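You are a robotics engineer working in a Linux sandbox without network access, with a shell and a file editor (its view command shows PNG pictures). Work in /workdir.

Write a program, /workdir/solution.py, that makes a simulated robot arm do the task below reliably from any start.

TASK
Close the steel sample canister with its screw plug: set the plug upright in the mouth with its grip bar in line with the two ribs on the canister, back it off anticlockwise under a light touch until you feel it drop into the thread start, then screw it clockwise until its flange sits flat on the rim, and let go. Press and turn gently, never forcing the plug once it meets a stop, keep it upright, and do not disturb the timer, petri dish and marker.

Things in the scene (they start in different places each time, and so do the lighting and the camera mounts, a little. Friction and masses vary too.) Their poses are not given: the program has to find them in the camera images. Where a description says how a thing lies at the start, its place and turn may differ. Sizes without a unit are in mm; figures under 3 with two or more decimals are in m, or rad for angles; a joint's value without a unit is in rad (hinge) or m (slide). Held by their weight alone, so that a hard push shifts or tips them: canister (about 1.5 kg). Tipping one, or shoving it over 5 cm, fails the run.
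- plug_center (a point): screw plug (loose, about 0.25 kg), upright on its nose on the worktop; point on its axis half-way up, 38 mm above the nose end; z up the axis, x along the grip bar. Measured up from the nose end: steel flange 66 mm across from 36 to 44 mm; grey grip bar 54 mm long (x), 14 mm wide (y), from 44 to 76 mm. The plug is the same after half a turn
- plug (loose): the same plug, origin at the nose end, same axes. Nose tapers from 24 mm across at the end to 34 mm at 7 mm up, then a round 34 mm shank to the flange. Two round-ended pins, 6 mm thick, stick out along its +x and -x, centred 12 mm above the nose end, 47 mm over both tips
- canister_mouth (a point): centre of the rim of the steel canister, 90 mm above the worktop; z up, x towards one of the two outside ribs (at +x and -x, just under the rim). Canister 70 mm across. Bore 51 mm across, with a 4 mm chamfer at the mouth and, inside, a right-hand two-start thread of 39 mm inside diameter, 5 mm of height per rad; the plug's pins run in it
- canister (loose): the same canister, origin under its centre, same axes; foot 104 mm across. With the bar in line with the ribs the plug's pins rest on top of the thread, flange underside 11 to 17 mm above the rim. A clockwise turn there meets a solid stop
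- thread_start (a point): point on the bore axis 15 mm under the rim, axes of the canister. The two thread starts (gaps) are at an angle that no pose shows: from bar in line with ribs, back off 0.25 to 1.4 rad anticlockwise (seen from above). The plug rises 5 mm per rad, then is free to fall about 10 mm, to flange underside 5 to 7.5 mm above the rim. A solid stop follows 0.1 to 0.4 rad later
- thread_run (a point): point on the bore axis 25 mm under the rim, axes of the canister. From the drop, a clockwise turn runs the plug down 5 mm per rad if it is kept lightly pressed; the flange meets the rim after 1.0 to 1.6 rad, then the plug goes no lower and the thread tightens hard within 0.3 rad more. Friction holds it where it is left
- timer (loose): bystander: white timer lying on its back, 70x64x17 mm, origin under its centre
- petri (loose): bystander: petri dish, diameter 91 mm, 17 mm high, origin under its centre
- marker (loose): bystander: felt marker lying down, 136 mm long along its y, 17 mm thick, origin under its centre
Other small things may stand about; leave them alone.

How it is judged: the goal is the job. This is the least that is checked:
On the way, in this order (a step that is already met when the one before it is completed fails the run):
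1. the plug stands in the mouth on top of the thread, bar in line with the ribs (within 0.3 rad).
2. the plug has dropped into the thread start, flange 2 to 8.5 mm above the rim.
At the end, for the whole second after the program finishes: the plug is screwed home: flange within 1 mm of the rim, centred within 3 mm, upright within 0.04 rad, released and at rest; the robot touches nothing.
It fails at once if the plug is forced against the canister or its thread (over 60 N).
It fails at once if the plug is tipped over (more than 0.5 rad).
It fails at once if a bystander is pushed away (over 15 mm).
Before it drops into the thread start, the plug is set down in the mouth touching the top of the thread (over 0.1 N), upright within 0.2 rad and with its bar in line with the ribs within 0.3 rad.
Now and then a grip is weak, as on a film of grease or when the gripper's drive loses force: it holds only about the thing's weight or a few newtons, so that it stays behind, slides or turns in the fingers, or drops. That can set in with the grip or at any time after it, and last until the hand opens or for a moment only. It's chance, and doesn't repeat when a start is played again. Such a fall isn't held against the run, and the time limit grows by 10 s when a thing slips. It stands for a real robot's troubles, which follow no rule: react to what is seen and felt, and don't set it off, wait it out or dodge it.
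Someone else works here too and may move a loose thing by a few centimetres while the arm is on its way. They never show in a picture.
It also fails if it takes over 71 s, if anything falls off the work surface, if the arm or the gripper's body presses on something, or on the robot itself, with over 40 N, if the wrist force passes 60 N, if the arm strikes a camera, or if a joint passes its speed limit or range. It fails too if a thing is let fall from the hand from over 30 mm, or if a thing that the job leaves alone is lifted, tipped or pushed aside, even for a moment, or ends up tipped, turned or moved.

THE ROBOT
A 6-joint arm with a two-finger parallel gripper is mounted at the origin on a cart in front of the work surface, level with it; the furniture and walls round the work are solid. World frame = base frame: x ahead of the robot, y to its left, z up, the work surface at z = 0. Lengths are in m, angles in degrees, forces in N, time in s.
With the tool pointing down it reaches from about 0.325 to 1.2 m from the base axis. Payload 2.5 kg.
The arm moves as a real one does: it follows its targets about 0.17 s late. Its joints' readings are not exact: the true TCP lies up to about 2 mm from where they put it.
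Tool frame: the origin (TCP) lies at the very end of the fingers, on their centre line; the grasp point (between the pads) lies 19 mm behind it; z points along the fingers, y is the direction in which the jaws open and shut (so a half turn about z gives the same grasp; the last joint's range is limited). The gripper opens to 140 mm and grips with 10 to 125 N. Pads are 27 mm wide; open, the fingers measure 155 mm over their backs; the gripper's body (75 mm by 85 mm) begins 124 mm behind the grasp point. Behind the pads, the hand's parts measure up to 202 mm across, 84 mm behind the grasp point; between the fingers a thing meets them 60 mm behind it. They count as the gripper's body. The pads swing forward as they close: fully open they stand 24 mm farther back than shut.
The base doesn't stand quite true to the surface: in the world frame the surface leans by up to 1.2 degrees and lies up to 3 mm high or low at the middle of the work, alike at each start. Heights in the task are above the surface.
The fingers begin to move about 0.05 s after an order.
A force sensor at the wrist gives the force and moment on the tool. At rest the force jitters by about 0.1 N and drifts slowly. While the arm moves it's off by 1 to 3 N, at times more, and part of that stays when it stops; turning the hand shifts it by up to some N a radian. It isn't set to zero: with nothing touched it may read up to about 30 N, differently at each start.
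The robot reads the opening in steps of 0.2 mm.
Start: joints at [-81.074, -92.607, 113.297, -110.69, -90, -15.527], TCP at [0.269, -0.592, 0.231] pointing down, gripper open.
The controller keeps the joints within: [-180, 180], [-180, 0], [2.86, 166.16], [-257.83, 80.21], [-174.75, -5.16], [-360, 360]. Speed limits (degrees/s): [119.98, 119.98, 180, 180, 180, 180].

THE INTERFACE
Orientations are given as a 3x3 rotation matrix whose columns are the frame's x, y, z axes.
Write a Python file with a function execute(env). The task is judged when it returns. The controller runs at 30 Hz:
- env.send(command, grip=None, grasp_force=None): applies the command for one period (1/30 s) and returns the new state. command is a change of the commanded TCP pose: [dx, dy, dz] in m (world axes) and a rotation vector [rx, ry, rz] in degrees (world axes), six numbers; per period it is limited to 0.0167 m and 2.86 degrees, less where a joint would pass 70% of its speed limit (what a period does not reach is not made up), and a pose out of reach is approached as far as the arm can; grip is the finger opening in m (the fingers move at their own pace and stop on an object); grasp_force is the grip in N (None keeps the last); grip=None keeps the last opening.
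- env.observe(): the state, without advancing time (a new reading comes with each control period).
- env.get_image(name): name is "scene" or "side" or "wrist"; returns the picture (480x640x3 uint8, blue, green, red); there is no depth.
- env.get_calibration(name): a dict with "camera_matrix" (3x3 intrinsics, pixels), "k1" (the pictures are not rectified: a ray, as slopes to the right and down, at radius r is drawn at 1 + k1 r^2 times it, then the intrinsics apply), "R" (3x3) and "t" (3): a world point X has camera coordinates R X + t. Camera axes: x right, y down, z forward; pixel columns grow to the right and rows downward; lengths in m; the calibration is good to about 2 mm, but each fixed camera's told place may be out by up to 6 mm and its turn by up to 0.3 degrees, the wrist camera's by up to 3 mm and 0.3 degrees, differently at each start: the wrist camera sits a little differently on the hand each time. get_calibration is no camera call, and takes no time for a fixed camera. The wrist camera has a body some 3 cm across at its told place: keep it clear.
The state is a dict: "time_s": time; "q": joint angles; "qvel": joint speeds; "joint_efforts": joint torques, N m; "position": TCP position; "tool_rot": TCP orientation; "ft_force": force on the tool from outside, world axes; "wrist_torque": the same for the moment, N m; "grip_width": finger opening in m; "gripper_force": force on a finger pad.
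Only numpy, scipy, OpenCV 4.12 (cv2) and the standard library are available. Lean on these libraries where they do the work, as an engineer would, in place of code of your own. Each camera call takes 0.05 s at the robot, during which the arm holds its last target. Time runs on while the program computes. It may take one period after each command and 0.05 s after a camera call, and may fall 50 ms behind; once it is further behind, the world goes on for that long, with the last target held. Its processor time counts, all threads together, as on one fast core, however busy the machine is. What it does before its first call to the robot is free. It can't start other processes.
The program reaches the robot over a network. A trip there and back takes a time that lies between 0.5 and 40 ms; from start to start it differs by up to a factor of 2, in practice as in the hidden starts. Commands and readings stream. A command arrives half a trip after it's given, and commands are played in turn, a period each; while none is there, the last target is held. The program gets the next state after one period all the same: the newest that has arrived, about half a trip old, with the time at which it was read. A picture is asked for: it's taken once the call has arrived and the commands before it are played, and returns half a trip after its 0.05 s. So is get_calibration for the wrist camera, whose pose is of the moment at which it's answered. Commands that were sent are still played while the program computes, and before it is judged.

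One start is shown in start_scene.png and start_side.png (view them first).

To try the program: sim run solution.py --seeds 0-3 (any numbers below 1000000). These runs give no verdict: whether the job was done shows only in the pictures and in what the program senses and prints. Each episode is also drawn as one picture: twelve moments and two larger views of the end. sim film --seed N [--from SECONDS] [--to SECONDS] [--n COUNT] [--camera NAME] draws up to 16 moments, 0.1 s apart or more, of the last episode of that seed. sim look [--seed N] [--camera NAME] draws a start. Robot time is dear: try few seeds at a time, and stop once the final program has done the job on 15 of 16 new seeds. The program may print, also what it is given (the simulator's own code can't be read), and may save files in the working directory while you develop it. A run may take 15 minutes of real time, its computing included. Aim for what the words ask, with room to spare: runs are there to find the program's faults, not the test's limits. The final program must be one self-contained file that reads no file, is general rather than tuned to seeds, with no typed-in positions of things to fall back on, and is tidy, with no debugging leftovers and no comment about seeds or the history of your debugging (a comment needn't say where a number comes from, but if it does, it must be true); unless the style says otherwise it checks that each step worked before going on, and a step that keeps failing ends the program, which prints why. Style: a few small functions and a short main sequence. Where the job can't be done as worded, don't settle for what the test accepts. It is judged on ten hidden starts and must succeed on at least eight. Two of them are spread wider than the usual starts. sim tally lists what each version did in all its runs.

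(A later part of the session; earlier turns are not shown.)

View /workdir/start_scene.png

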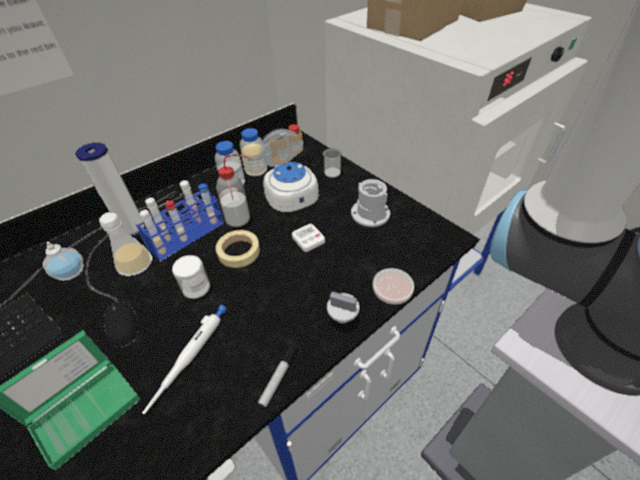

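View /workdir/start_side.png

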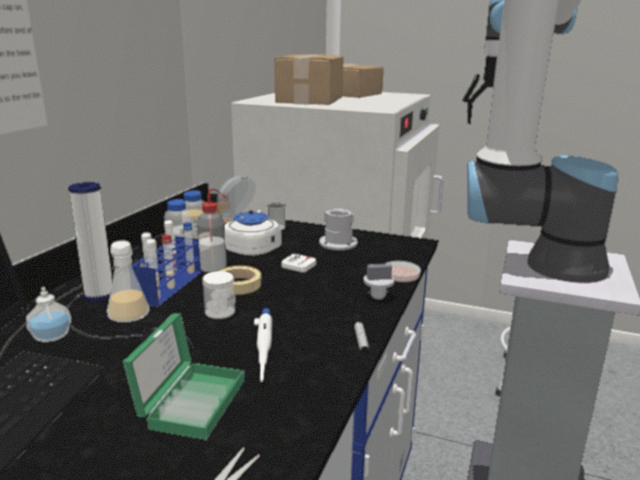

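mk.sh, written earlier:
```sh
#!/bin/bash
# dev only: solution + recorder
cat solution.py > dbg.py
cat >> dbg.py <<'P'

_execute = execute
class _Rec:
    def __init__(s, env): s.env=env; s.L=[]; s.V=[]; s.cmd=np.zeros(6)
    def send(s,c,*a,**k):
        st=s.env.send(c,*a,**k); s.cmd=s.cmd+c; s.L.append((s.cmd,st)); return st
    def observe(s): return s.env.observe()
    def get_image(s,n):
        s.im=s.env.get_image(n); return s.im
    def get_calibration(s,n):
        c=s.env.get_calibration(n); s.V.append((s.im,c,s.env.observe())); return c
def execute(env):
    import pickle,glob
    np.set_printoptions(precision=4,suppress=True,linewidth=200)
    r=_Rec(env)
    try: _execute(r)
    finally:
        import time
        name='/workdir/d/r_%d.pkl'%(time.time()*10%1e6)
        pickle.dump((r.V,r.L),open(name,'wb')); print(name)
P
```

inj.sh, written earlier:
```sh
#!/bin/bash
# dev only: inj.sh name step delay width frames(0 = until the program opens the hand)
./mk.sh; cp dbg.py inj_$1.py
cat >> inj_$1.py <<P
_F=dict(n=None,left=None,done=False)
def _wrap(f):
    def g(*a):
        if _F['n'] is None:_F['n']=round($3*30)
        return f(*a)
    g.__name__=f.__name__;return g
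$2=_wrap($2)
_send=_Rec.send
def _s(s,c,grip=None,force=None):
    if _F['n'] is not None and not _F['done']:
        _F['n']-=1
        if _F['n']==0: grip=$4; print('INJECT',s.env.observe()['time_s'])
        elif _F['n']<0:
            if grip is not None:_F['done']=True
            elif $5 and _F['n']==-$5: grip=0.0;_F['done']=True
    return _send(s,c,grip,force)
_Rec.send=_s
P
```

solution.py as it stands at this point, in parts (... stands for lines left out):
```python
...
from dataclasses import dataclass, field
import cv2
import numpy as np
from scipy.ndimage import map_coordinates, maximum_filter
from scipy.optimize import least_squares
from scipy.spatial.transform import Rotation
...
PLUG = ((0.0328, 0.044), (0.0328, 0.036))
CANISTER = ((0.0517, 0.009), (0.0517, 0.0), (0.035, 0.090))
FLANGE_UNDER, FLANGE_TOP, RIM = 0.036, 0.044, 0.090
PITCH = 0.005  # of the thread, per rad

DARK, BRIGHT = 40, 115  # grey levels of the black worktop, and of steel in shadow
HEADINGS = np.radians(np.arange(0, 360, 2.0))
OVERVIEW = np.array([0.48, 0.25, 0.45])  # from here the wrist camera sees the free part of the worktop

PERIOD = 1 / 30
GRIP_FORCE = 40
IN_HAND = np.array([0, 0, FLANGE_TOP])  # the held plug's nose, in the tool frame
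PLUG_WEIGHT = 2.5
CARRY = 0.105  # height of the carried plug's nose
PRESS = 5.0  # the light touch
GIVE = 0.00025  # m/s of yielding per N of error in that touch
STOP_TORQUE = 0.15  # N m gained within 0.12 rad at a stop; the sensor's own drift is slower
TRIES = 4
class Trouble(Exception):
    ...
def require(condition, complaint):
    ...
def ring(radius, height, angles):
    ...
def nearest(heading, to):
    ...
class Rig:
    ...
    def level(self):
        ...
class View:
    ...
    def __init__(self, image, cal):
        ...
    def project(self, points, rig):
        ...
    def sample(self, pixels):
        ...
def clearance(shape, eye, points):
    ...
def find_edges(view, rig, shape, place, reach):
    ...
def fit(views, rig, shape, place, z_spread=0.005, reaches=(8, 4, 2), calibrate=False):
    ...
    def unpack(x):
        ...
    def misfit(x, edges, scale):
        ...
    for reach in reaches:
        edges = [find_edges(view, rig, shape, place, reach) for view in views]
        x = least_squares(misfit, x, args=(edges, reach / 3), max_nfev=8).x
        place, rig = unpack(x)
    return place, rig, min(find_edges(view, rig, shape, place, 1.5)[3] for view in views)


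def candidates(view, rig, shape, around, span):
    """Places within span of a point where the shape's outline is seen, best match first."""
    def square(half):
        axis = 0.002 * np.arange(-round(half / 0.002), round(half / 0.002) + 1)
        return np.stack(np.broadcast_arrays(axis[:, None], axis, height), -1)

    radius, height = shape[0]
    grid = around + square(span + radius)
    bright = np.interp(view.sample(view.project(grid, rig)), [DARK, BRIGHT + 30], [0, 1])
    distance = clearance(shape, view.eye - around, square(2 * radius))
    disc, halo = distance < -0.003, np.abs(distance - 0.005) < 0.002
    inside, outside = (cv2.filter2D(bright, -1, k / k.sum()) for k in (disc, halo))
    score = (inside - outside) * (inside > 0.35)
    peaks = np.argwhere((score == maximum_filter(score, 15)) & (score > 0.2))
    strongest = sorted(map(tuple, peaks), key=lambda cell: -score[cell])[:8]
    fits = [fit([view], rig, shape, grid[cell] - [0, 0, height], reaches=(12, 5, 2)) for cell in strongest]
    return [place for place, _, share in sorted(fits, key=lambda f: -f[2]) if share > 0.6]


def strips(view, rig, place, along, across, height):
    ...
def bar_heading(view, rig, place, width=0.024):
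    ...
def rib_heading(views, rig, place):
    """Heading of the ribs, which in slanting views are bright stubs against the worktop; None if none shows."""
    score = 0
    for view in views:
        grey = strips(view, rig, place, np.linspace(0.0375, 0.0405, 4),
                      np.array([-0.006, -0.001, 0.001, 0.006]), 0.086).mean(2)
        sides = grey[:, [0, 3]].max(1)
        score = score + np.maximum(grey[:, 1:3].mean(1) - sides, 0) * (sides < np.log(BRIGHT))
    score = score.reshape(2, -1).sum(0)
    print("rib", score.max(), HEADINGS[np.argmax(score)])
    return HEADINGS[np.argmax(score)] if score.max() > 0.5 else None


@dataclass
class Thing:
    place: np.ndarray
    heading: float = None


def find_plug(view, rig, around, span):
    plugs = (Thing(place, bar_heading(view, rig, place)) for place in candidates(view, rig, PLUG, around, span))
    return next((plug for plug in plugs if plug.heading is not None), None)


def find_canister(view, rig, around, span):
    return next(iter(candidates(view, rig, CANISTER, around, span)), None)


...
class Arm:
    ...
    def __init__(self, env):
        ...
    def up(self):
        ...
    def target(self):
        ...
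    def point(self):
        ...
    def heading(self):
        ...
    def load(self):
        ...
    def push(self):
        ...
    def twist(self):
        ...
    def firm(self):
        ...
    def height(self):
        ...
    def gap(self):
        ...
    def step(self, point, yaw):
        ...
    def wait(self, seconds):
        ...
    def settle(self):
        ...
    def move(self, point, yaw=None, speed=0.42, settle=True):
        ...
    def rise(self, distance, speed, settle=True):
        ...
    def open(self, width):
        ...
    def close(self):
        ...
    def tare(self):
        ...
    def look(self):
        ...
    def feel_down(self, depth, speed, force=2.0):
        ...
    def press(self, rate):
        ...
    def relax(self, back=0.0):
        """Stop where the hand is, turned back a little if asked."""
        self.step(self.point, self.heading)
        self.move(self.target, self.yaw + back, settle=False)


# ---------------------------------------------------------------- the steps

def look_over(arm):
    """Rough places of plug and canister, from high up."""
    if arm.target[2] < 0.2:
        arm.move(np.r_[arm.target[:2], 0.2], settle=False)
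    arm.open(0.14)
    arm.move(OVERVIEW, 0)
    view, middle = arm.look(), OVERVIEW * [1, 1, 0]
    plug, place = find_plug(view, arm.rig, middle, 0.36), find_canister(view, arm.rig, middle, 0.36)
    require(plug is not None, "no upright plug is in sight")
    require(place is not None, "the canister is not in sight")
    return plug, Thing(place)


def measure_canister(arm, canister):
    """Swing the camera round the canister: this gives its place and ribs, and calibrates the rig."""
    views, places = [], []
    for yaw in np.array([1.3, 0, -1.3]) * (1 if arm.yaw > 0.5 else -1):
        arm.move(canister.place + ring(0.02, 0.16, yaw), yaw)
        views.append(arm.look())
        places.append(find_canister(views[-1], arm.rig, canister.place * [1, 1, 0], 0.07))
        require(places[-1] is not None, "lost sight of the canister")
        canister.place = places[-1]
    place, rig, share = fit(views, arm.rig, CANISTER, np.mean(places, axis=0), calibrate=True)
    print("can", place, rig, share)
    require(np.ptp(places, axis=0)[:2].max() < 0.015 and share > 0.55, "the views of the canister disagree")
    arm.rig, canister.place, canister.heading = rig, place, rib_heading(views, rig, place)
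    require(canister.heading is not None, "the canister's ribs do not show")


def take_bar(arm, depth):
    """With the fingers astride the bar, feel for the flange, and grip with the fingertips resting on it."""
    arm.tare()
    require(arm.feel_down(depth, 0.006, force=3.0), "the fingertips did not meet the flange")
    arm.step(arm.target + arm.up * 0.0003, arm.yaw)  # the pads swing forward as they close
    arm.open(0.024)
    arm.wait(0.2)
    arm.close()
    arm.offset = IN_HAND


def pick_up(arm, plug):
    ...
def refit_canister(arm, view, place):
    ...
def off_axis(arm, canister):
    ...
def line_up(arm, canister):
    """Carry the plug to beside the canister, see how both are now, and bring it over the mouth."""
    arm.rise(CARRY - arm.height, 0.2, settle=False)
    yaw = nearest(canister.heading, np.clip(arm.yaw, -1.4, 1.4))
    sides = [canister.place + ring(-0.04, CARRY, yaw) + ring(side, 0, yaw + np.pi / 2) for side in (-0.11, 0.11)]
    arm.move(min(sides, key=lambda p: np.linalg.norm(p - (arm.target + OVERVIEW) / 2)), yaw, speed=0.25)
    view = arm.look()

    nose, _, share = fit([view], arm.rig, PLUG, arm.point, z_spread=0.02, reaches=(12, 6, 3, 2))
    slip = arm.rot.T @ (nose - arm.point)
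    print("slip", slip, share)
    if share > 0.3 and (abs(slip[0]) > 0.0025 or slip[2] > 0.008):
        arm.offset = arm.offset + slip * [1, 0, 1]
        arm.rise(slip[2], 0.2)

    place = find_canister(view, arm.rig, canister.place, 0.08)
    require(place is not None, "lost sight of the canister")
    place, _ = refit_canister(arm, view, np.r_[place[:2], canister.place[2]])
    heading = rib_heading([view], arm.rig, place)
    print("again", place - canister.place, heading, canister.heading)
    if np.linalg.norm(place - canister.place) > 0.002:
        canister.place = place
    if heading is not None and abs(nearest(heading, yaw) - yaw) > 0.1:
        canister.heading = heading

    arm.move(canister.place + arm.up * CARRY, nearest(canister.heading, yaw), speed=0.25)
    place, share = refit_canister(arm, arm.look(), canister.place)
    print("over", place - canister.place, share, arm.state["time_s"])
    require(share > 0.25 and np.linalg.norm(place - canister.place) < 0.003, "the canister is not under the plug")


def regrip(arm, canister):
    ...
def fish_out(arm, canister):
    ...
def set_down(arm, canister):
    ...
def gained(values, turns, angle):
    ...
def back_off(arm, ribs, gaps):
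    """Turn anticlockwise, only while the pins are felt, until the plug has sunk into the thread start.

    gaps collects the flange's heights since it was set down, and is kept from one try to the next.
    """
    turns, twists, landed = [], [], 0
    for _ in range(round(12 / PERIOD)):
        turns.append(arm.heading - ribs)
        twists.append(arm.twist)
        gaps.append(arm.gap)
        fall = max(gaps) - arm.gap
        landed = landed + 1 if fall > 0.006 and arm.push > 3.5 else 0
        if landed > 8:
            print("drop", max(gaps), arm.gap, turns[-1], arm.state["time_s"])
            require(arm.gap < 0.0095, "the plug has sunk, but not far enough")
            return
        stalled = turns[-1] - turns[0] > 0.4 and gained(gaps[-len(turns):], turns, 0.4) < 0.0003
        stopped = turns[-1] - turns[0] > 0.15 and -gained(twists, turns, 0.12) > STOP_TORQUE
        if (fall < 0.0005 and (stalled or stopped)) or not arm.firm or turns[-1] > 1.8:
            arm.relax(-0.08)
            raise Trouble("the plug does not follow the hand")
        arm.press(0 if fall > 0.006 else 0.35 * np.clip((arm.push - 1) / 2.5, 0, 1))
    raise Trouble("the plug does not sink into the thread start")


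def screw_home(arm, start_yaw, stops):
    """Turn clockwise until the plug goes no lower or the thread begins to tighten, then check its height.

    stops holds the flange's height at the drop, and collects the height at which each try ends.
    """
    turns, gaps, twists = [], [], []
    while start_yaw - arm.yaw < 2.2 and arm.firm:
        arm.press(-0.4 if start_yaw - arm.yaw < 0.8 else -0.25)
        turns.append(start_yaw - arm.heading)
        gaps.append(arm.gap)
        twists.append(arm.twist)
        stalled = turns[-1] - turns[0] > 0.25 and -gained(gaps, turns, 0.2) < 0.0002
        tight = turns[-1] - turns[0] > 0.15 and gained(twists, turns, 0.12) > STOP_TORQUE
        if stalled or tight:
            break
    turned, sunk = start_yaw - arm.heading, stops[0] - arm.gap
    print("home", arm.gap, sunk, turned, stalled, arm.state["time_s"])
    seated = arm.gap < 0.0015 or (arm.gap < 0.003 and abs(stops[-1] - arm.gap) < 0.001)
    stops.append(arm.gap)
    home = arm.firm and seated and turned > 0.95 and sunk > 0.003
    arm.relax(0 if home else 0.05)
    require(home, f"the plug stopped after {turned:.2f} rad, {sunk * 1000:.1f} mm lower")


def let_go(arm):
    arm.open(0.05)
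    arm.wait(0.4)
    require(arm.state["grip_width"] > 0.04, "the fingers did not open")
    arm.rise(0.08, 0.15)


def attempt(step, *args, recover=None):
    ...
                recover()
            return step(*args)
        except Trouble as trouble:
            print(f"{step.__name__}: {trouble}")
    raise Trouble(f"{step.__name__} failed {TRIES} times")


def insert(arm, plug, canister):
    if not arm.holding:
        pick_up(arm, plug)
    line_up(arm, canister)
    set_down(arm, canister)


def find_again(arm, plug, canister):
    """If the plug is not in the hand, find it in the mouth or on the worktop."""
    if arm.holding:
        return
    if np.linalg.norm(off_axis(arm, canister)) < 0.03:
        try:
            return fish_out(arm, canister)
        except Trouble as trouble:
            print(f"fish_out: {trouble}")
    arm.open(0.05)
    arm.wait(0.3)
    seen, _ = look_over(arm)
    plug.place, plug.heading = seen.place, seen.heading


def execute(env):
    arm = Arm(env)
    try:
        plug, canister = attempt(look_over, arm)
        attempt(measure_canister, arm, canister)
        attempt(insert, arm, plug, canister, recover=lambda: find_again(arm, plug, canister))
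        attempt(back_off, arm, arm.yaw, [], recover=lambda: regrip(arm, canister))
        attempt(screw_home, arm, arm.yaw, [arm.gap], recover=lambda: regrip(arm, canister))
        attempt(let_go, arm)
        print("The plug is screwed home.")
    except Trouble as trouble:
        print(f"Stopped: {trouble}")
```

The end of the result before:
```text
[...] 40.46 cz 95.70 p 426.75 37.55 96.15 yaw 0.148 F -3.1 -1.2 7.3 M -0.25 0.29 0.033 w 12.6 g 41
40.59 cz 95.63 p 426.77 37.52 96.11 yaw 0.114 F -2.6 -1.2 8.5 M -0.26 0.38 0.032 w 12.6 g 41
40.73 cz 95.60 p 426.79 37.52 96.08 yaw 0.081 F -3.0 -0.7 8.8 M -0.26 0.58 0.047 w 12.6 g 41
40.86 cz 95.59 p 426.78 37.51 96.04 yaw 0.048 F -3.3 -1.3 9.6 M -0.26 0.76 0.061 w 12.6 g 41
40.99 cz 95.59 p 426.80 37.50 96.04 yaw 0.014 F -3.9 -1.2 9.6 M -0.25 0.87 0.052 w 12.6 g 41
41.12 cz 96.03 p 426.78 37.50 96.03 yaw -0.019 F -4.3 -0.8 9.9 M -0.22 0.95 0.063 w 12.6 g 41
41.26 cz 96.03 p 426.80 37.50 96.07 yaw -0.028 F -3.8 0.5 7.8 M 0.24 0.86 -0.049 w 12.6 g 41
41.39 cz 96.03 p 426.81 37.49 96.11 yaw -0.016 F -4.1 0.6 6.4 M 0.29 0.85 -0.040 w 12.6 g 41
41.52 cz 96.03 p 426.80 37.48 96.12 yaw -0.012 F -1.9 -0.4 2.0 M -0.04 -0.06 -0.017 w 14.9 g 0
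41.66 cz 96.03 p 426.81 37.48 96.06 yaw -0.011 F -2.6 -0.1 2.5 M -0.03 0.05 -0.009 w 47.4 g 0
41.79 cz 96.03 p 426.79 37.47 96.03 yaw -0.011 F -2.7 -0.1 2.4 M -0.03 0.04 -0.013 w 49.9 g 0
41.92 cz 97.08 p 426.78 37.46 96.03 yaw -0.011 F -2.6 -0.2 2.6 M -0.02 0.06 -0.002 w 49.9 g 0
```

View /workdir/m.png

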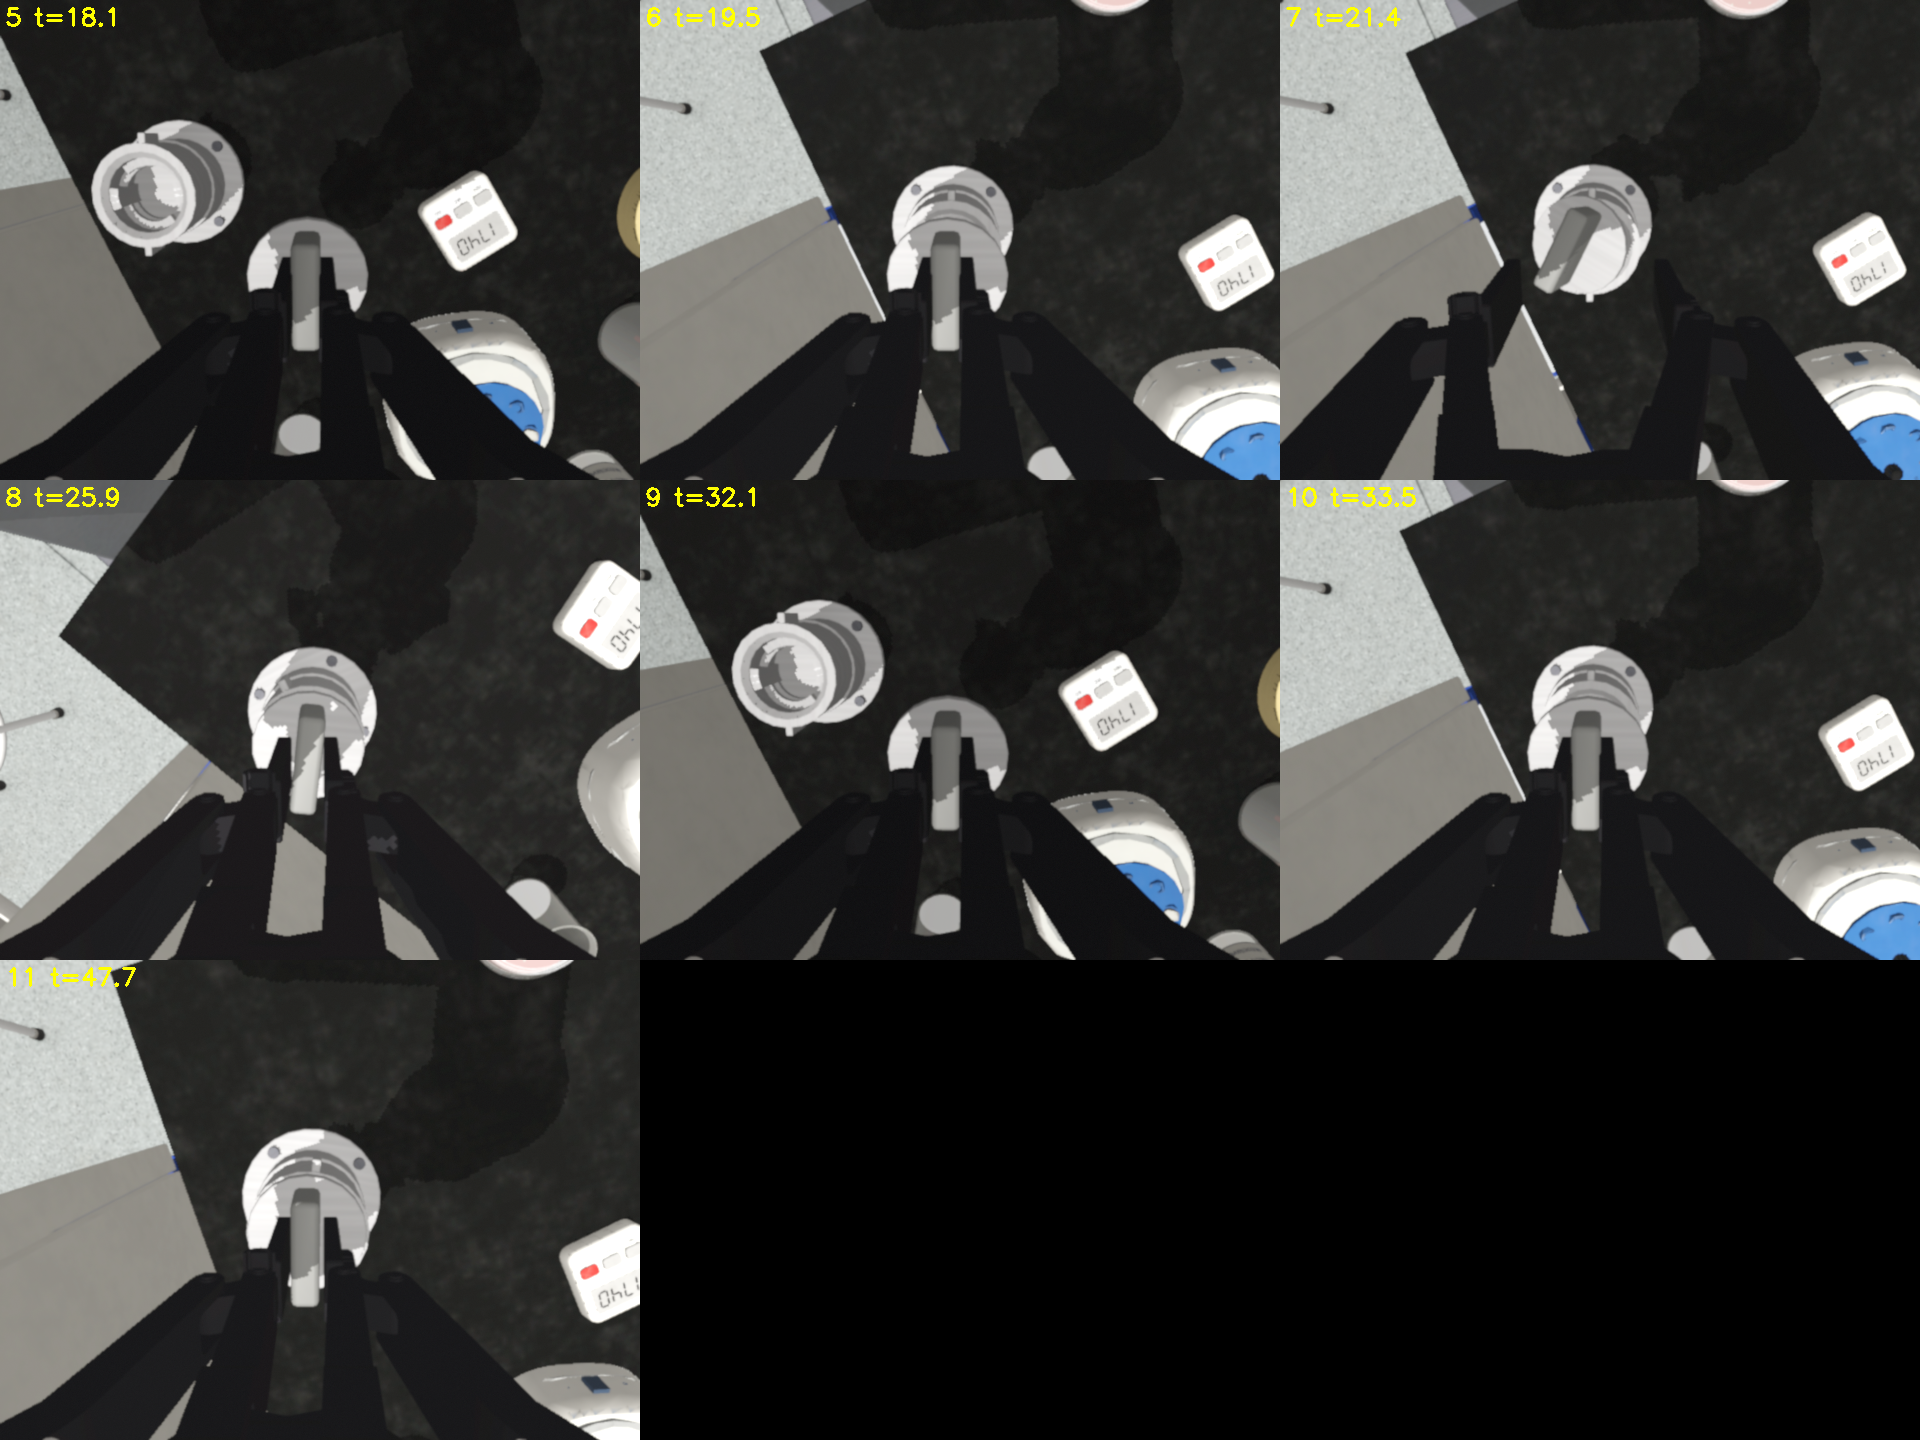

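```bash
cd /workdir; python3 - <<'E'
import re
s=open('solution.py').read()
def rep(a,b):
    global s
    assert a in s,a
    s=s.replace(a,b)
def cut(a,b,new):
    global s
    i=s.index(a);j=s.index(b,i);s=s[:i]+new+s[j:]
s=re.sub(r'\n *print\("(bar|rib|can|touch|slip|again|over|regrip|set|set2|drop|home)",.*','',s)
rep("def candidates(view, rig, shape, around, span):","def candidates(view, rig, shape, around, span, least_share):")
rep("if share > 0.6]","if share > least_share]")
rep("""    plugs = (Thing(place, bar_heading(view, rig, place)) for place in candidates(view, rig, PLUG, around, span))
""","""    places = candidates(view, rig, PLUG, around, span, 0.6)
    plugs = (Thing(place, bar_heading(view, rig, place)) for place in places)
""")
rep("CANISTER, around, span)), None)","CANISTER, around, span, 0.45)), None)")
rep("share > 0.55","share > 0.45")
cut("OVERVIEW = ","\nPERIOD","""# TCP positions from which the wrist camera overlooks the free part of the worktop.
OVERVIEWS = np.array([[0.48, 0.25, 0.45], [0.42, 0.12, 0.45], [0.54, 0.36, 0.45]])
""")
rep("(arm.target + OVERVIEW) / 2","(arm.target + OVERVIEWS[0]) / 2")
cut("def look_over","def measure_canister",'''def look_over(arm, find, name):
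    """Look for a thing from high up."""
    if arm.target[2] < 0.2:
        arm.move(np.r_[arm.target[:2], 0.2], settle=False)
    arm.open(0.14)
    for overview in OVERVIEWS:
        arm.move(overview, 0)
        found = find(arm.look(), arm.rig, overview * [1, 1, 0], 0.36)
        if found is not None:
            return found
    raise Trouble(f"no {name} is in sight")


''')
rep("""    seen, _ = look_over(arm)""","""    seen = look_over(arm, find_plug, "upright plug")""")
rep("""        plug, canister = attempt(look_over, arm)
""","""        plug = look_over(arm, find_plug, "upright plug")
        canister = Thing(look_over(arm, find_canister, "canister"))
""")
rep("    arm.open(0.024)\n    arm.wait(0.2)","    arm.open(0.021)\n    arm.wait(0.2)")
rep("""        tight = turns""","""        askew = turns[-1] < 1.22 and gaps[-1] < 0.004  # a flange held askew meets the rim early, with one edge
        tight = turns""")
rep("if stalled or tight:","if (stalled and not askew) or tight:")
rep("""sunk * 1000:.1f} mm lower")
""","""sunk * 1000:.1f} mm lower")
    print(f"Seated after {turned:.2f} rad, {sunk * 1000:.1f} mm lower; flange felt {stops[-1] * 1000:.1f} mm above the rim.")
""")
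rep("""not far enough")
""","""not far enough")
            print(f"Dropped {fall * 1000:.1f} mm into the thread start after {turns[-1]:.2f} rad.")
""")
rep("""mm up)")
""","""mm up)")
    print(f"Set down with the flange {arm.gap * 1000:.1f} mm above the rim.")
""")
rep('''def let_go(arm):
''','''def let_go(arm):
    """Open the fingers and draw the hand clear."""
''')
rep('''def insert(arm, plug, canister):
''','''def insert(arm, plug, canister):
    """Bring the plug from wherever it is to the top of the thread."""
''')
rep('''    place: np.ndarray
''','''    """Where a thing stands, and the heading of its bar or ribs."""
    place: np.ndarray
''')
open('solution.py','w').write(s)
E
./inj.sh f back_off 1.6 0.016 0; ./mk.sh; cp dbg.py inj_g.py; cat >> inj_g.py <<'E'
_m=measure_canister
def measure_canister(arm,c):
    _m(arm,c);c.place=c.place+[.025,-.025,0];c.heading+=.5
E
sim run inj_f.py --seeds 27-27; sim run inj_g.py --seeds 28-28; cat solution.py
```

```text
seed 27: ran (46.7 s, 0.72 s of it while the program computed)
  peaks (forces smoothed over 0.04 s; joint_speed as a share of its limit): {'wrist_N': 11.12, 'joint_speed': 0.64}; upsets: ['plug was moved 32 mm at 10.4 s']
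  printed:
    Set down with the flange 12.5 mm above the rim.
    INJECT 26.4917
    back_off: the plug does not follow the hand
    Dropped 11.2 mm into the thread start after 1.27 rad.
    screw_home: the plug stopped after 1.22 rad, 3.5 mm lower
    Seated after 1.42 rad, 5.6 mm lower; flange felt 1.0 mm above the rim.
    The plug is screwed home.
    /workdir/d/r_258099.pkl
seed 27 drawn, picture: /workdir/pics/film_30_27.png
1 run
seed 28: ran (35.87 s, 0.61 s of it while the program computed)
  peaks (forces smoothed over 0.04 s; joint_speed as a share of its limit): {'wrist_N': 11.0, 'joint_speed': 0.5}
  printed:
    Set down with the flange 15.9 mm above the rim.
    Dropped 11.1 mm into the thread start after 0.47 rad.
    Seated after 1.27 rad, 5.4 mm lower; flange felt 0.5 mm above the rim.
    The plug is screwed home.
    /workdir/d/r_258461.pkl
seed 28 drawn, picture: /workdir/pics/film_31_28.png
1 run
"""Screw the plug into the sample canister: find both with the wrist camera, then work by feel.

Lengths are in m, angles in rad, forces in N. A thing's place is the point under its axis.
"""
from dataclasses import dataclass, field

import cv2
import numpy as np
from scipy.ndimage import map_coordinates, maximum_filter
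from scipy.optimize import least_squares
from scipy.spatial.transform import Rotation

cv2.setNumThreads(1)

# Shapes as level circles (radius, height), the widest first.
PLUG = ((0.0328, 0.044), (0.0328, 0.036))
CANISTER = ((0.0517, 0.009), (0.0517, 0.0), (0.035, 0.090))
FLANGE_UNDER, FLANGE_TOP, RIM = 0.036, 0.044, 0.090
PITCH = 0.005  # of the thread, per rad

DARK, BRIGHT = 40, 115  # grey levels of the black worktop, and of steel in shadow
HEADINGS = np.radians(np.arange(0, 360, 2.0))
# TCP positions from which the wrist camera overlooks the free part of the worktop.
OVERVIEWS = np.array([[0.48, 0.25, 0.45], [0.42, 0.12, 0.45], [0.54, 0.36, 0.45]])

PERIOD = 1 / 30
GRIP_FORCE = 40
IN_HAND = np.array([0, 0, FLANGE_TOP])  # the held plug's nose, in the tool frame
PLUG_WEIGHT = 2.5
CARRY = 0.105  # height of the carried plug's nose
PRESS = 5.0  # the light touch
GIVE = 0.00025  # m/s of yielding per N of error in that touch
STOP_TORQUE = 0.15  # N m gained within 0.12 rad at a stop; the sensor's own drift is slower
TRIES = 4


class Trouble(Exception):
    """A step did not work."""


def require(condition, complaint):
    if not condition:
        raise Trouble(complaint)


def ring(radius, height, angles):
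    return np.stack(np.broadcast_arrays(radius * np.cos(angles), radius * np.sin(angles), height), -1)


def nearest(heading, to):
    """The heading, give or take half turns, that is closest to another."""
    return to + (heading - to + np.pi / 2) % np.pi - np.pi / 2


# ---------------------------------------------------------------- seeing

@dataclass
class Rig:
    """What is learnt about the set-up: the camera mount's error and the worktop's lean."""
    mount: np.ndarray = field(default_factory=lambda: np.zeros(6))
    lean: np.ndarray = field(default_factory=lambda: np.zeros(2))

    def level(self):
        return Rotation.from_rotvec([*self.lean, 0]).as_matrix()


class View:
    """A wrist picture and the camera pose it was taken from."""

    def __init__(self, image, cal):
        self.grey = cv2.cvtColor(image, cv2.COLOR_BGR2GRAY).astype(np.float32)
        self.K, self.k1 = np.array(cal["camera_matrix"]), cal["k1"]
        self.R, self.t = np.array(cal["R"]), np.array(cal["t"])
        self.eye = -self.R.T @ self.t

    def project(self, points, rig):
        fix = Rotation.from_rotvec(rig.mount[3:]).as_matrix()
        cam = (points @ self.R.T + self.t) @ fix.T + rig.mount[:3]
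        slope = cam[..., :2] / cam[..., 2:]
        slope = slope * (1 + self.k1 * np.minimum((slope ** 2).sum(-1, keepdims=True), 2))
        return slope * np.diag(self.K)[:2] + self.K[:2, 2]

    def sample(self, pixels):
        """Grey levels at the pixels; 0 outside the picture."""
        return map_coordinates(self.grey, [pixels[..., 1], pixels[..., 0]], order=1)


def clearance(shape, eye, points):
    """How far the sight lines from eye to the points pass outside the shape (all in the shape's frame)."""
    hits = [eye + (points - eye) * ((eye[2] - h) / (eye[2] - points[..., 2:])) for _, h in shape]
    return np.min([np.hypot(hit[..., 0], hit[..., 1]) - r for hit, (r, _) in zip(hits, shape)], axis=0)


def find_edges(view, rig, shape, place, reach):
    """Bright-to-dark edges within reach pixels of the expected outline.

    Returns the model points, their edge pixels and normals, and the share of the outline found.
    """
    points = np.vstack([ring(r, h, np.linspace(0, 2 * np.pi, 72, endpoint=False)) for r, h in shape])
    points = points[clearance(shape, view.eye - place, points) > -1e-6]
    world = place + points @ rig.level().T
    pixels = view.project(world, rig)
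    normals = view.project(world + points * [0.01, 0.01, 0], rig) - pixels
    normals /= np.linalg.norm(normals, axis=1, keepdims=True)
    steps = np.arange(-reach - 2.5, reach + 2.6, 0.5)
    profile = view.sample(pixels[:, None] + steps[:, None] * normals[:, None])
    inner, middle, outer = profile[:, :-10], profile[:, 5:-5], profile[:, 10:]
    excess = middle - (inner + outer) / 2
    contrast = (inner > 1.7 * np.maximum(outer, DARK)) & (outer < BRIGHT) & (outer > 0)
    edge = (excess[:, :-1] > 0) & (excess[:, 1:] <= 0) & contrast[:, 1:]
    at = steps[5:-6] + 0.5 * excess[:, :-1] / np.maximum(excess[:, :-1] - excess[:, 1:], 1e-6)
    closest = np.argmin(np.where(edge, np.abs(at), np.inf), axis=1)
    pixels += normals * at[np.arange(len(at)), closest, None]
    found = edge.any(axis=1)
    return points[found], pixels[found], normals[found], found.mean()


def fit(views, rig, shape, place, z_spread=0.005, reaches=(8, 4, 2), calibrate=False):
    """Fit the shape's place (and, if asked, the rig) to the views: place, rig, share of outline matched."""
    prior = np.r_[place, rig.mount, rig.lean]
    spread = np.r_[0.05, 0.05, z_spread, [0.002] * 3, [0.004] * 3, [0.02] * 2][:11 if calibrate else 3]

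    def unpack(x):
        full = prior + np.pad(x * spread, (0, 11 - len(x)))
        return full[:3], Rig(full[3:9], full[9:])

    def misfit(x, edges, scale):
        at, trial = unpack(x)
        gaps = [((view.project(at + points @ trial.level().T, trial) - pixels) * normals).sum(1)
                for view, (points, pixels, normals, _) in zip(views, edges)]
        return np.r_[scale * np.arctan(np.concatenate(gaps) / scale), 0.5 * x]  # arctan tames stray edges

    x = np.zeros(len(spread))
    for reach in reaches:
        edges = [find_edges(view, rig, shape, place, reach) for view in views]
        x = least_squares(misfit, x, args=(edges, reach / 3), max_nfev=8).x
        place, rig = unpack(x)
    return place, rig, min(find_edges(view, rig, shape, place, 1.5)[3] for view in views)


def candidates(view, rig, shape, around, span, least_share):
    """Places within span of a point where the shape's outline is seen, best match first."""
    def square(half):
        axis = 0.002 * np.arange(-round(half / 0.002), round(half / 0.002) + 1)
        return np.stack(np.broadcast_arrays(axis[:, None], axis, height), -1)

    radius, height = shape[0]
    grid = around + square(span + radius)
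    bright = np.interp(view.sample(view.project(grid, rig)), [DARK, BRIGHT + 30], [0, 1])
    distance = clearance(shape, view.eye - around, square(2 * radius))
    disc, halo = distance < -0.003, np.abs(distance - 0.005) < 0.002
    inside, outside = (cv2.filter2D(bright, -1, k / k.sum()) for k in (disc, halo))
    score = (inside - outside) * (inside > 0.35)
    peaks = np.argwhere((score == maximum_filter(score, 15)) & (score > 0.2))
    strongest = sorted(map(tuple, peaks), key=lambda cell: -score[cell])[:8]
    fits = [fit([view], rig, shape, grid[cell] - [0, 0, height], reaches=(12, 5, 2)) for cell in strongest]
    return [place for place, _, share in sorted(fits, key=lambda f: -f[2]) if share > least_share]


def strips(view, rig, place, along, across, height):
    """Log grey levels on a level strip turned to each of HEADINGS, as [heading, across, along]."""
    u, v = ring(1, 0, HEADINGS)[:, None, None], ring(1, 0, HEADINGS + np.pi / 2)[:, None, None]
    points = u * along[:, None] + v * across[:, None, None] + [0, 0, height]
    return np.log1p(view.sample(view.project(place + points @ rig.level().T, rig)))


def bar_heading(view, rig, place, width=0.024):
    """Heading of the grip bar, from its long edges; None if no bar shows."""
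    grey = strips(view, rig, place, np.linspace(-0.018, 0.018, 13), np.arange(-width / 2, width / 2 + 1e-6, 0.001), 0.066)
    score = np.abs(np.median(np.diff(grey, axis=1), axis=2)).sum(1)
    return HEADINGS[np.argmax(score)] if score.max() > 0.35 else None


def rib_heading(views, rig, place):
    """Heading of the ribs, which in slanting views are bright stubs against the worktop; None if none shows."""
    score = 0
    for view in views:
        grey = strips(view, rig, place, np.linspace(0.0375, 0.0405, 4),
                      np.array([-0.006, -0.001, 0.001, 0.006]), 0.086).mean(2)
        sides = grey[:, [0, 3]].max(1)
        score = score + np.maximum(grey[:, 1:3].mean(1) - sides, 0) * (sides < np.log(BRIGHT))
    score = score.reshape(2, -1).sum(0)
    return HEADINGS[np.argmax(score)] if score.max() > 0.5 else None


@dataclass
class Thing:
    """Where a thing stands, and the heading of its bar or ribs."""
    place: np.ndarray
    heading: float = None


def find_plug(view, rig, around, span):
    places = candidates(view, rig, PLUG, around, span, 0.6)
    plugs = (Thing(place, bar_heading(view, rig, place)) for place in places)
    return next((plug for plug in plugs if plug.heading is not None), None)


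def find_canister(view, rig, around, span):
    return next(iter(candidates(view, rig, CANISTER, around, span, 0.45)), None)


# ---------------------------------------------------------------- moving and feeling

class Arm:
    """Steers the TCP, or the nose of the plug it holds, with the fingers square to the worktop."""

    def __init__(self, env):
        self.env, self.state, self.rig = env, env.observe(), Rig()
        self.tcp, self.rot = np.array(self.state["position"]), np.array(self.state["tool_rot"])
        self.yaw = np.arctan2(self.rot[1, 0], self.rot[0, 0])
        self.offset = np.zeros(3)  # the steered point, in the tool frame
        self.zero = np.zeros(6)
        self.holding = False
        self.floor = None  # a point of the worktop, found by touch

    @property
    def up(self):
        return self.rig.level()[:, 2]

    @property
    def target(self):
        return self.tcp + self.rot @ self.offset

    @property
    def point(self):
        return self.state["position"] + self.state["tool_rot"] @ self.offset

    @property
    def heading(self):
        """The yaw that the hand has reached."""
        x = self.state["tool_rot"][:, 0]
        return nearest(np.arctan2(x[1], x[0]), self.yaw)

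    @property
    def load(self):
        return np.r_[self.state["ft_force"], self.state["wrist_torque"]] - self.zero

    @property
    def push(self):
        return self.load[:3] @ self.up

    @property
    def twist(self):
        return self.load[3:] @ self.up

    @property
    def firm(self):
        return 0.010 < self.state["grip_width"] < 0.015 and self.state["gripper_force"] > 0.7 * GRIP_FORCE

    @property
    def height(self):
        return (self.point - self.floor) @ self.up

    @property
    def gap(self):
        """Height of the held plug's flange above the canister's rim."""
        return self.height + FLANGE_UNDER - RIM

    def step(self, point, yaw):
        rot = self.rig.level() @ Rotation.from_euler("z", yaw).as_matrix() @ np.diag([1, -1, -1])
        tcp = point - rot @ self.offset
        turn = Rotation.from_matrix(rot @ self.rot.T).as_rotvec(degrees=True)
        turn *= 2.85 / max(np.linalg.norm(turn), 2.85)
        self.state = self.env.send(np.r_[tcp - self.tcp, turn])
        self.tcp, self.rot, self.yaw = tcp, Rotation.from_rotvec(turn, degrees=True).as_matrix() @ self.rot, yaw
        if self.holding and self.state["grip_width"] < 0.008:
            self.holding, self.offset = False, np.zeros(3)
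            raise Trouble("the plug slipped out of the fingers")

    def wait(self, seconds):
        for _ in range(round(seconds / PERIOD)):
            self.step(self.target, self.yaw)

    def settle(self):
        self.wait(0.25)
        for _ in range(15):
            if np.abs(self.state["qvel"]).max() < 0.4:
                break
            self.wait(PERIOD)

    def move(self, point, yaw=None, speed=0.42, settle=True):
        """Go in a straight line, speeding up and slowing down over 0.3 s."""
        start, start_yaw = self.target, self.yaw
        turn = 0 if yaw is None else yaw - start_yaw
        seconds = max(np.linalg.norm(point - start) / speed, abs(turn) / 1.4) + 0.3
        ticks = np.arange(np.ceil(seconds / PERIOD))
        pace = np.minimum(np.minimum(ticks, ticks[::-1]) + 0.5, 0.3 / PERIOD)
        for share in np.cumsum(pace) / pace.sum():
            self.step(start + share * (point - start), start_yaw + share * turn)
        if settle:
            self.settle()

    def rise(self, distance, speed, settle=True):
        self.move(self.target + self.up * distance, speed=speed, settle=settle)

    def open(self, width):
        self.holding, self.offset = False, np.zeros(3)
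        self.state = self.env.send(np.zeros(6), width, GRIP_FORCE)

    def close(self):
        self.state = self.env.send(np.zeros(6), 0.0, GRIP_FORCE)
        self.wait(0.4 + self.state["grip_width"] * 4)
        require(self.firm, "the fingers did not close firmly on the bar")
        self.holding = True

    def tare(self):
        loads = []
        for _ in range(4):
            self.wait(PERIOD)
            loads.append(self.load)
        self.zero = self.zero + np.mean(loads, axis=0)

    def look(self):
        return View(self.env.get_image("wrist"), self.env.get_calibration("wrist"))

    def feel_down(self, depth, speed, force=2.0):
        """Go down until something is felt and stay at that height; False if nothing is within depth."""
        for _ in range(round(depth / speed / PERIOD)):
            self.step(self.target - self.up * speed * PERIOD, self.yaw)
            if self.push > force:
                self.step(self.target + self.up * ((self.point - self.target) @ self.up), self.yaw)
                return True
        return False

    def press(self, rate):
        """For one period, turn at rate along the thread's helix while keeping the light touch."""
        seek = 0.004 * np.clip(1 - self.push / 2, 0, 1)
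        climb = PITCH * rate + GIVE * (self.push - PRESS) - seek
        self.step(self.target + self.up * climb * PERIOD, self.yaw + rate * PERIOD)

    def relax(self, back=0.0):
        """Stop where the hand is, turned back a little if asked."""
        self.step(self.point, self.heading)
        self.move(self.target, self.yaw + back, settle=False)


# ---------------------------------------------------------------- the steps

def look_over(arm, find, name):
    """Look for a thing from high up."""
    if arm.target[2] < 0.2:
        arm.move(np.r_[arm.target[:2], 0.2], settle=False)
    arm.open(0.14)
    for overview in OVERVIEWS:
        arm.move(overview, 0)
        found = find(arm.look(), arm.rig, overview * [1, 1, 0], 0.36)
        if found is not None:
            return found
    raise Trouble(f"no {name} is in sight")


def measure_canister(arm, canister):
    """Swing the camera round the canister: this gives its place and ribs, and calibrates the rig."""
    views, places = [], []
    for yaw in np.array([1.3, 0, -1.3]) * (1 if arm.yaw > 0.5 else -1):
        arm.move(canister.place + ring(0.02, 0.16, yaw), yaw)
        views.append(arm.look())
        places.append(find_canister(views[-1], arm.rig, canister.place * [1, 1, 0], 0.07))
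        require(places[-1] is not None, "lost sight of the canister")
        canister.place = places[-1]
    place, rig, share = fit(views, arm.rig, CANISTER, np.mean(places, axis=0), calibrate=True)
    require(np.ptp(places, axis=0)[:2].max() < 0.015 and share > 0.45, "the views of the canister disagree")
    arm.rig, canister.place, canister.heading = rig, place, rib_heading(views, rig, place)
    require(canister.heading is not None, "the canister's ribs do not show")


def take_bar(arm, depth):
    """With the fingers astride the bar, feel for the flange, and grip with the fingertips resting on it."""
    arm.tare()
    require(arm.feel_down(depth, 0.006, force=3.0), "the fingertips did not meet the flange")
    arm.step(arm.target + arm.up * 0.0003, arm.yaw)  # the pads swing forward as they close
    arm.open(0.021)
    arm.wait(0.2)
    arm.close()
    arm.offset = IN_HAND


def pick_up(arm, plug):
    """Hover over the plug until a fresh look confirms its place, then grip its bar."""
    arm.open(0.06)
    for _ in range(TRIES):
        arm.move(plug.place + arm.up * 0.11, nearest(plug.heading, np.clip(arm.yaw, -0.8, 0.8)))
        seen = find_plug(arm.look(), arm.rig, plug.place, 0.08)
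        require(seen is not None, "lost sight of the plug")
        shift, plug = np.linalg.norm((seen.place - plug.place)[:2]), seen
        if shift < 0.012:
            break
    require(shift < 0.012, "the plug does not stay in one place")
    arm.open(0.026)
    arm.move(plug.place + arm.up * 0.085, nearest(plug.heading, arm.yaw), settle=False)
    arm.move(plug.place + arm.up * (FLANGE_TOP + 0.007), speed=0.08)
    take_bar(arm, 0.016)
    arm.floor = arm.point
    arm.rise(0.008, 0.04)
    if not arm.firm:
        arm.feel_down(0.010, 0.012)
        arm.open(0.05)
        raise Trouble("the grip is too weak to carry the plug")


def refit_canister(arm, view, place):
    """The canister's place on the worktop from part of its outline, and the share of the outline matched."""
    place, _, share = fit([view], arm.rig, CANISTER, place, z_spread=0.0001, reaches=(6, 3, 2))
    return place, share


def off_axis(arm, canister):
    """The level step from the steered point to the canister's axis."""
    step = canister.place - arm.target
    return step - arm.up * (step @ arm.up)


def line_up(arm, canister):
    """Carry the plug to beside the canister, see how both are now, and bring it over the mouth."""
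    arm.rise(CARRY - arm.height, 0.2, settle=False)
    yaw = nearest(canister.heading, np.clip(arm.yaw, -1.4, 1.4))
    sides = [canister.place + ring(-0.04, CARRY, yaw) + ring(side, 0, yaw + np.pi / 2) for side in (-0.11, 0.11)]
    arm.move(min(sides, key=lambda p: np.linalg.norm(p - (arm.target + OVERVIEWS[0]) / 2)), yaw, speed=0.25)
    view = arm.look()

    nose, _, share = fit([view], arm.rig, PLUG, arm.point, z_spread=0.02, reaches=(12, 6, 3, 2))
    slip = arm.rot.T @ (nose - arm.point)
    if share > 0.3 and (abs(slip[0]) > 0.0025 or slip[2] > 0.008):
        arm.offset = arm.offset + slip * [1, 0, 1]
        arm.rise(slip[2], 0.2)

    place = find_canister(view, arm.rig, canister.place, 0.08)
    require(place is not None, "lost sight of the canister")
    place, _ = refit_canister(arm, view, np.r_[place[:2], canister.place[2]])
    heading = rib_heading([view], arm.rig, place)
    if np.linalg.norm(place - canister.place) > 0.002:
        canister.place = place
    if heading is not None and abs(nearest(heading, yaw) - yaw) > 0.1:
        canister.heading = heading

    arm.move(canister.place + arm.up * CARRY, nearest(canister.heading, yaw), speed=0.25)
    place, share = refit_canister(arm, arm.look(), canister.place)
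    require(share > 0.25 and np.linalg.norm(place - canister.place) < 0.003, "the canister is not under the plug")


def regrip(arm, canister):
    """Take a fresh grip on the plug that stands in the mouth, leaving it little room to lean."""
    arm.open(0.017)
    arm.rise(0.0015, 0.05)
    place, share = refit_canister(arm, arm.look(), canister.place)
    if share > 0.25 and np.linalg.norm(place - canister.place) > 0.001:
        canister.place = place
        arm.move(arm.target + off_axis(arm, canister), speed=0.02)
    take_bar(arm, arm.height - RIM - 0.003)
    arm.zero[:3] -= arm.up * PLUG_WEIGHT


def fish_out(arm, canister):
    """Take hold of a plug that fell into the mouth, where it may have turned and may lean."""
    arm.open(0.07)
    arm.rise(0.16 - arm.height, 0.2, settle=False)
    arm.move(canister.place + arm.up * 0.16)
    heading = bar_heading(arm.look(), arm.rig, canister.place + arm.up * 0.068, width=0.04)
    require(heading is not None, "no plug shows in the mouth")
    arm.move(arm.target, nearest(heading, arm.yaw))
    arm.tare()
    arm.feel_down(arm.height - RIM - 0.036, 0.02)
    arm.close()
    regrip(arm, canister)
    require(arm.gap > 0.009, "the plug fell into the thread before it was set down")


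def set_down(arm, canister):
    """Lower the plug into the mouth until its pins rest on the thread."""
    arm.tare()
    felt = arm.feel_down(arm.gap - 0.020, 0.016, force=4.5) or arm.feel_down(0.013, 0.005)
    require(felt, "the plug met no thread")
    if arm.gap > 0.019 or not arm.firm or not np.allclose(arm.offset, IN_HAND):
        print("set_down: the plug has slid in the fingers")
        attempt(regrip, arm, canister)
    require(0.008 < arm.gap < 0.019, f"the plug did not land on the thread (flange {arm.gap * 1000:.0f} mm up)")
    print(f"Set down with the flange {arm.gap * 1000:.1f} mm above the rim.")


def gained(values, turns, angle):
    """How much a quantity has grown over the last part of a turn."""
    return values[-1] - np.interp(turns[-1] - angle, np.maximum.accumulate(turns), values)


def back_off(arm, ribs, gaps):
    """Turn anticlockwise, only while the pins are felt, until the plug has sunk into the thread start.

    gaps collects the flange's heights since it was set down, and is kept from one try to the next.
    """
    turns, twists, landed = [], [], 0
    for _ in range(round(12 / PERIOD)):
        turns.append(arm.heading - ribs)
        twists.append(arm.twist)
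        gaps.append(arm.gap)
        fall = max(gaps) - arm.gap
        landed = landed + 1 if fall > 0.006 and arm.push > 3.5 else 0
        if landed > 8:
            require(arm.gap < 0.0095, "the plug has sunk, but not far enough")
            print(f"Dropped {fall * 1000:.1f} mm into the thread start after {turns[-1]:.2f} rad.")
            return
        stalled = turns[-1] - turns[0] > 0.4 and gained(gaps[-len(turns):], turns, 0.4) < 0.0003
        stopped = turns[-1] - turns[0] > 0.15 and -gained(twists, turns, 0.12) > STOP_TORQUE
        if (fall < 0.0005 and (stalled or stopped)) or not arm.firm or turns[-1] > 1.8:
            arm.relax(-0.08)
            raise Trouble("the plug does not follow the hand")
        arm.press(0 if fall > 0.006 else 0.35 * np.clip((arm.push - 1) / 2.5, 0, 1))
    raise Trouble("the plug does not sink into the thread start")


def screw_home(arm, start_yaw, stops):
    """Turn clockwise until the plug goes no lower or the thread begins to tighten, then check its height.

    stops holds the flange's height at the drop, and collects the height at which each try ends.
    """
    turns, gaps, twists = [], [], []
    while start_yaw - arm.yaw < 2.2 and arm.firm:
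        arm.press(-0.4 if start_yaw - arm.yaw < 0.8 else -0.25)
        turns.append(start_yaw - arm.heading)
        gaps.append(arm.gap)
        twists.append(arm.twist)
        stalled = turns[-1] - turns[0] > 0.25 and -gained(gaps, turns, 0.2) < 0.0002
        askew = turns[-1] < 1.22 and gaps[-1] < 0.004  # a flange held askew meets the rim early, with one edge
        tight = turns[-1] - turns[0] > 0.15 and gained(twists, turns, 0.12) > STOP_TORQUE
        if (stalled and not askew) or tight:
            break
    turned, sunk = start_yaw - arm.heading, stops[0] - arm.gap
    seated = arm.gap < 0.0015 or (arm.gap < 0.003 and abs(stops[-1] - arm.gap) < 0.001)
    stops.append(arm.gap)
    home = arm.firm and seated and turned > 0.95 and sunk > 0.003
    arm.relax(0 if home else 0.05)
    require(home, f"the plug stopped after {turned:.2f} rad, {sunk * 1000:.1f} mm lower")
    print(f"Seated after {turned:.2f} rad, {sunk * 1000:.1f} mm lower; flange felt {stops[-1] * 1000:.1f} mm above the rim.")


def let_go(arm):
    """Open the fingers and draw the hand clear."""
    arm.open(0.05)
    arm.wait(0.4)
    require(arm.state["grip_width"] > 0.04, "the fingers did not open")
    arm.rise(0.08, 0.15)


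def attempt(step, *args, recover=None):
    """Run a step, again after a recovery if it fails; give up after TRIES."""
    for tries in range(TRIES):
        try:
            if tries and recover:
                recover()
            return step(*args)
        except Trouble as trouble:
            print(f"{step.__name__}: {trouble}")
    raise Trouble(f"{step.__name__} failed {TRIES} times")


def insert(arm, plug, canister):
    """Bring the plug from wherever it is to the top of the thread."""
    if not arm.holding:
        pick_up(arm, plug)
    line_up(arm, canister)
    set_down(arm, canister)


def find_again(arm, plug, canister):
    """If the plug is not in the hand, find it in the mouth or on the worktop."""
    if arm.holding:
        return
    if np.linalg.norm(off_axis(arm, canister)) < 0.03:
        try:
            return fish_out(arm, canister)
        except Trouble as trouble:
            print(f"fish_out: {trouble}")
    arm.open(0.05)
    arm.wait(0.3)
    seen = look_over(arm, find_plug, "upright plug")
    plug.place, plug.heading = seen.place, seen.heading


def execute(env):
    arm = Arm(env)
    try:
        plug = look_over(arm, find_plug, "upright plug")
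        canister = Thing(look_over(arm, find_canister, "canister"))
        attempt(measure_canister, arm, canister)
        attempt(insert, arm, plug, canister, recover=lambda: find_again(arm, plug, canister))
        attempt(back_off, arm, arm.yaw, [], recover=lambda: regrip(arm, canister))
        attempt(screw_home, arm, arm.yaw, [arm.gap], recover=lambda: regrip(arm, canister))
        attempt(let_go, arm)
        print("The plug is screwed home.")
    except Trouble as trouble:
        print(f"Stopped: {trouble}")
```

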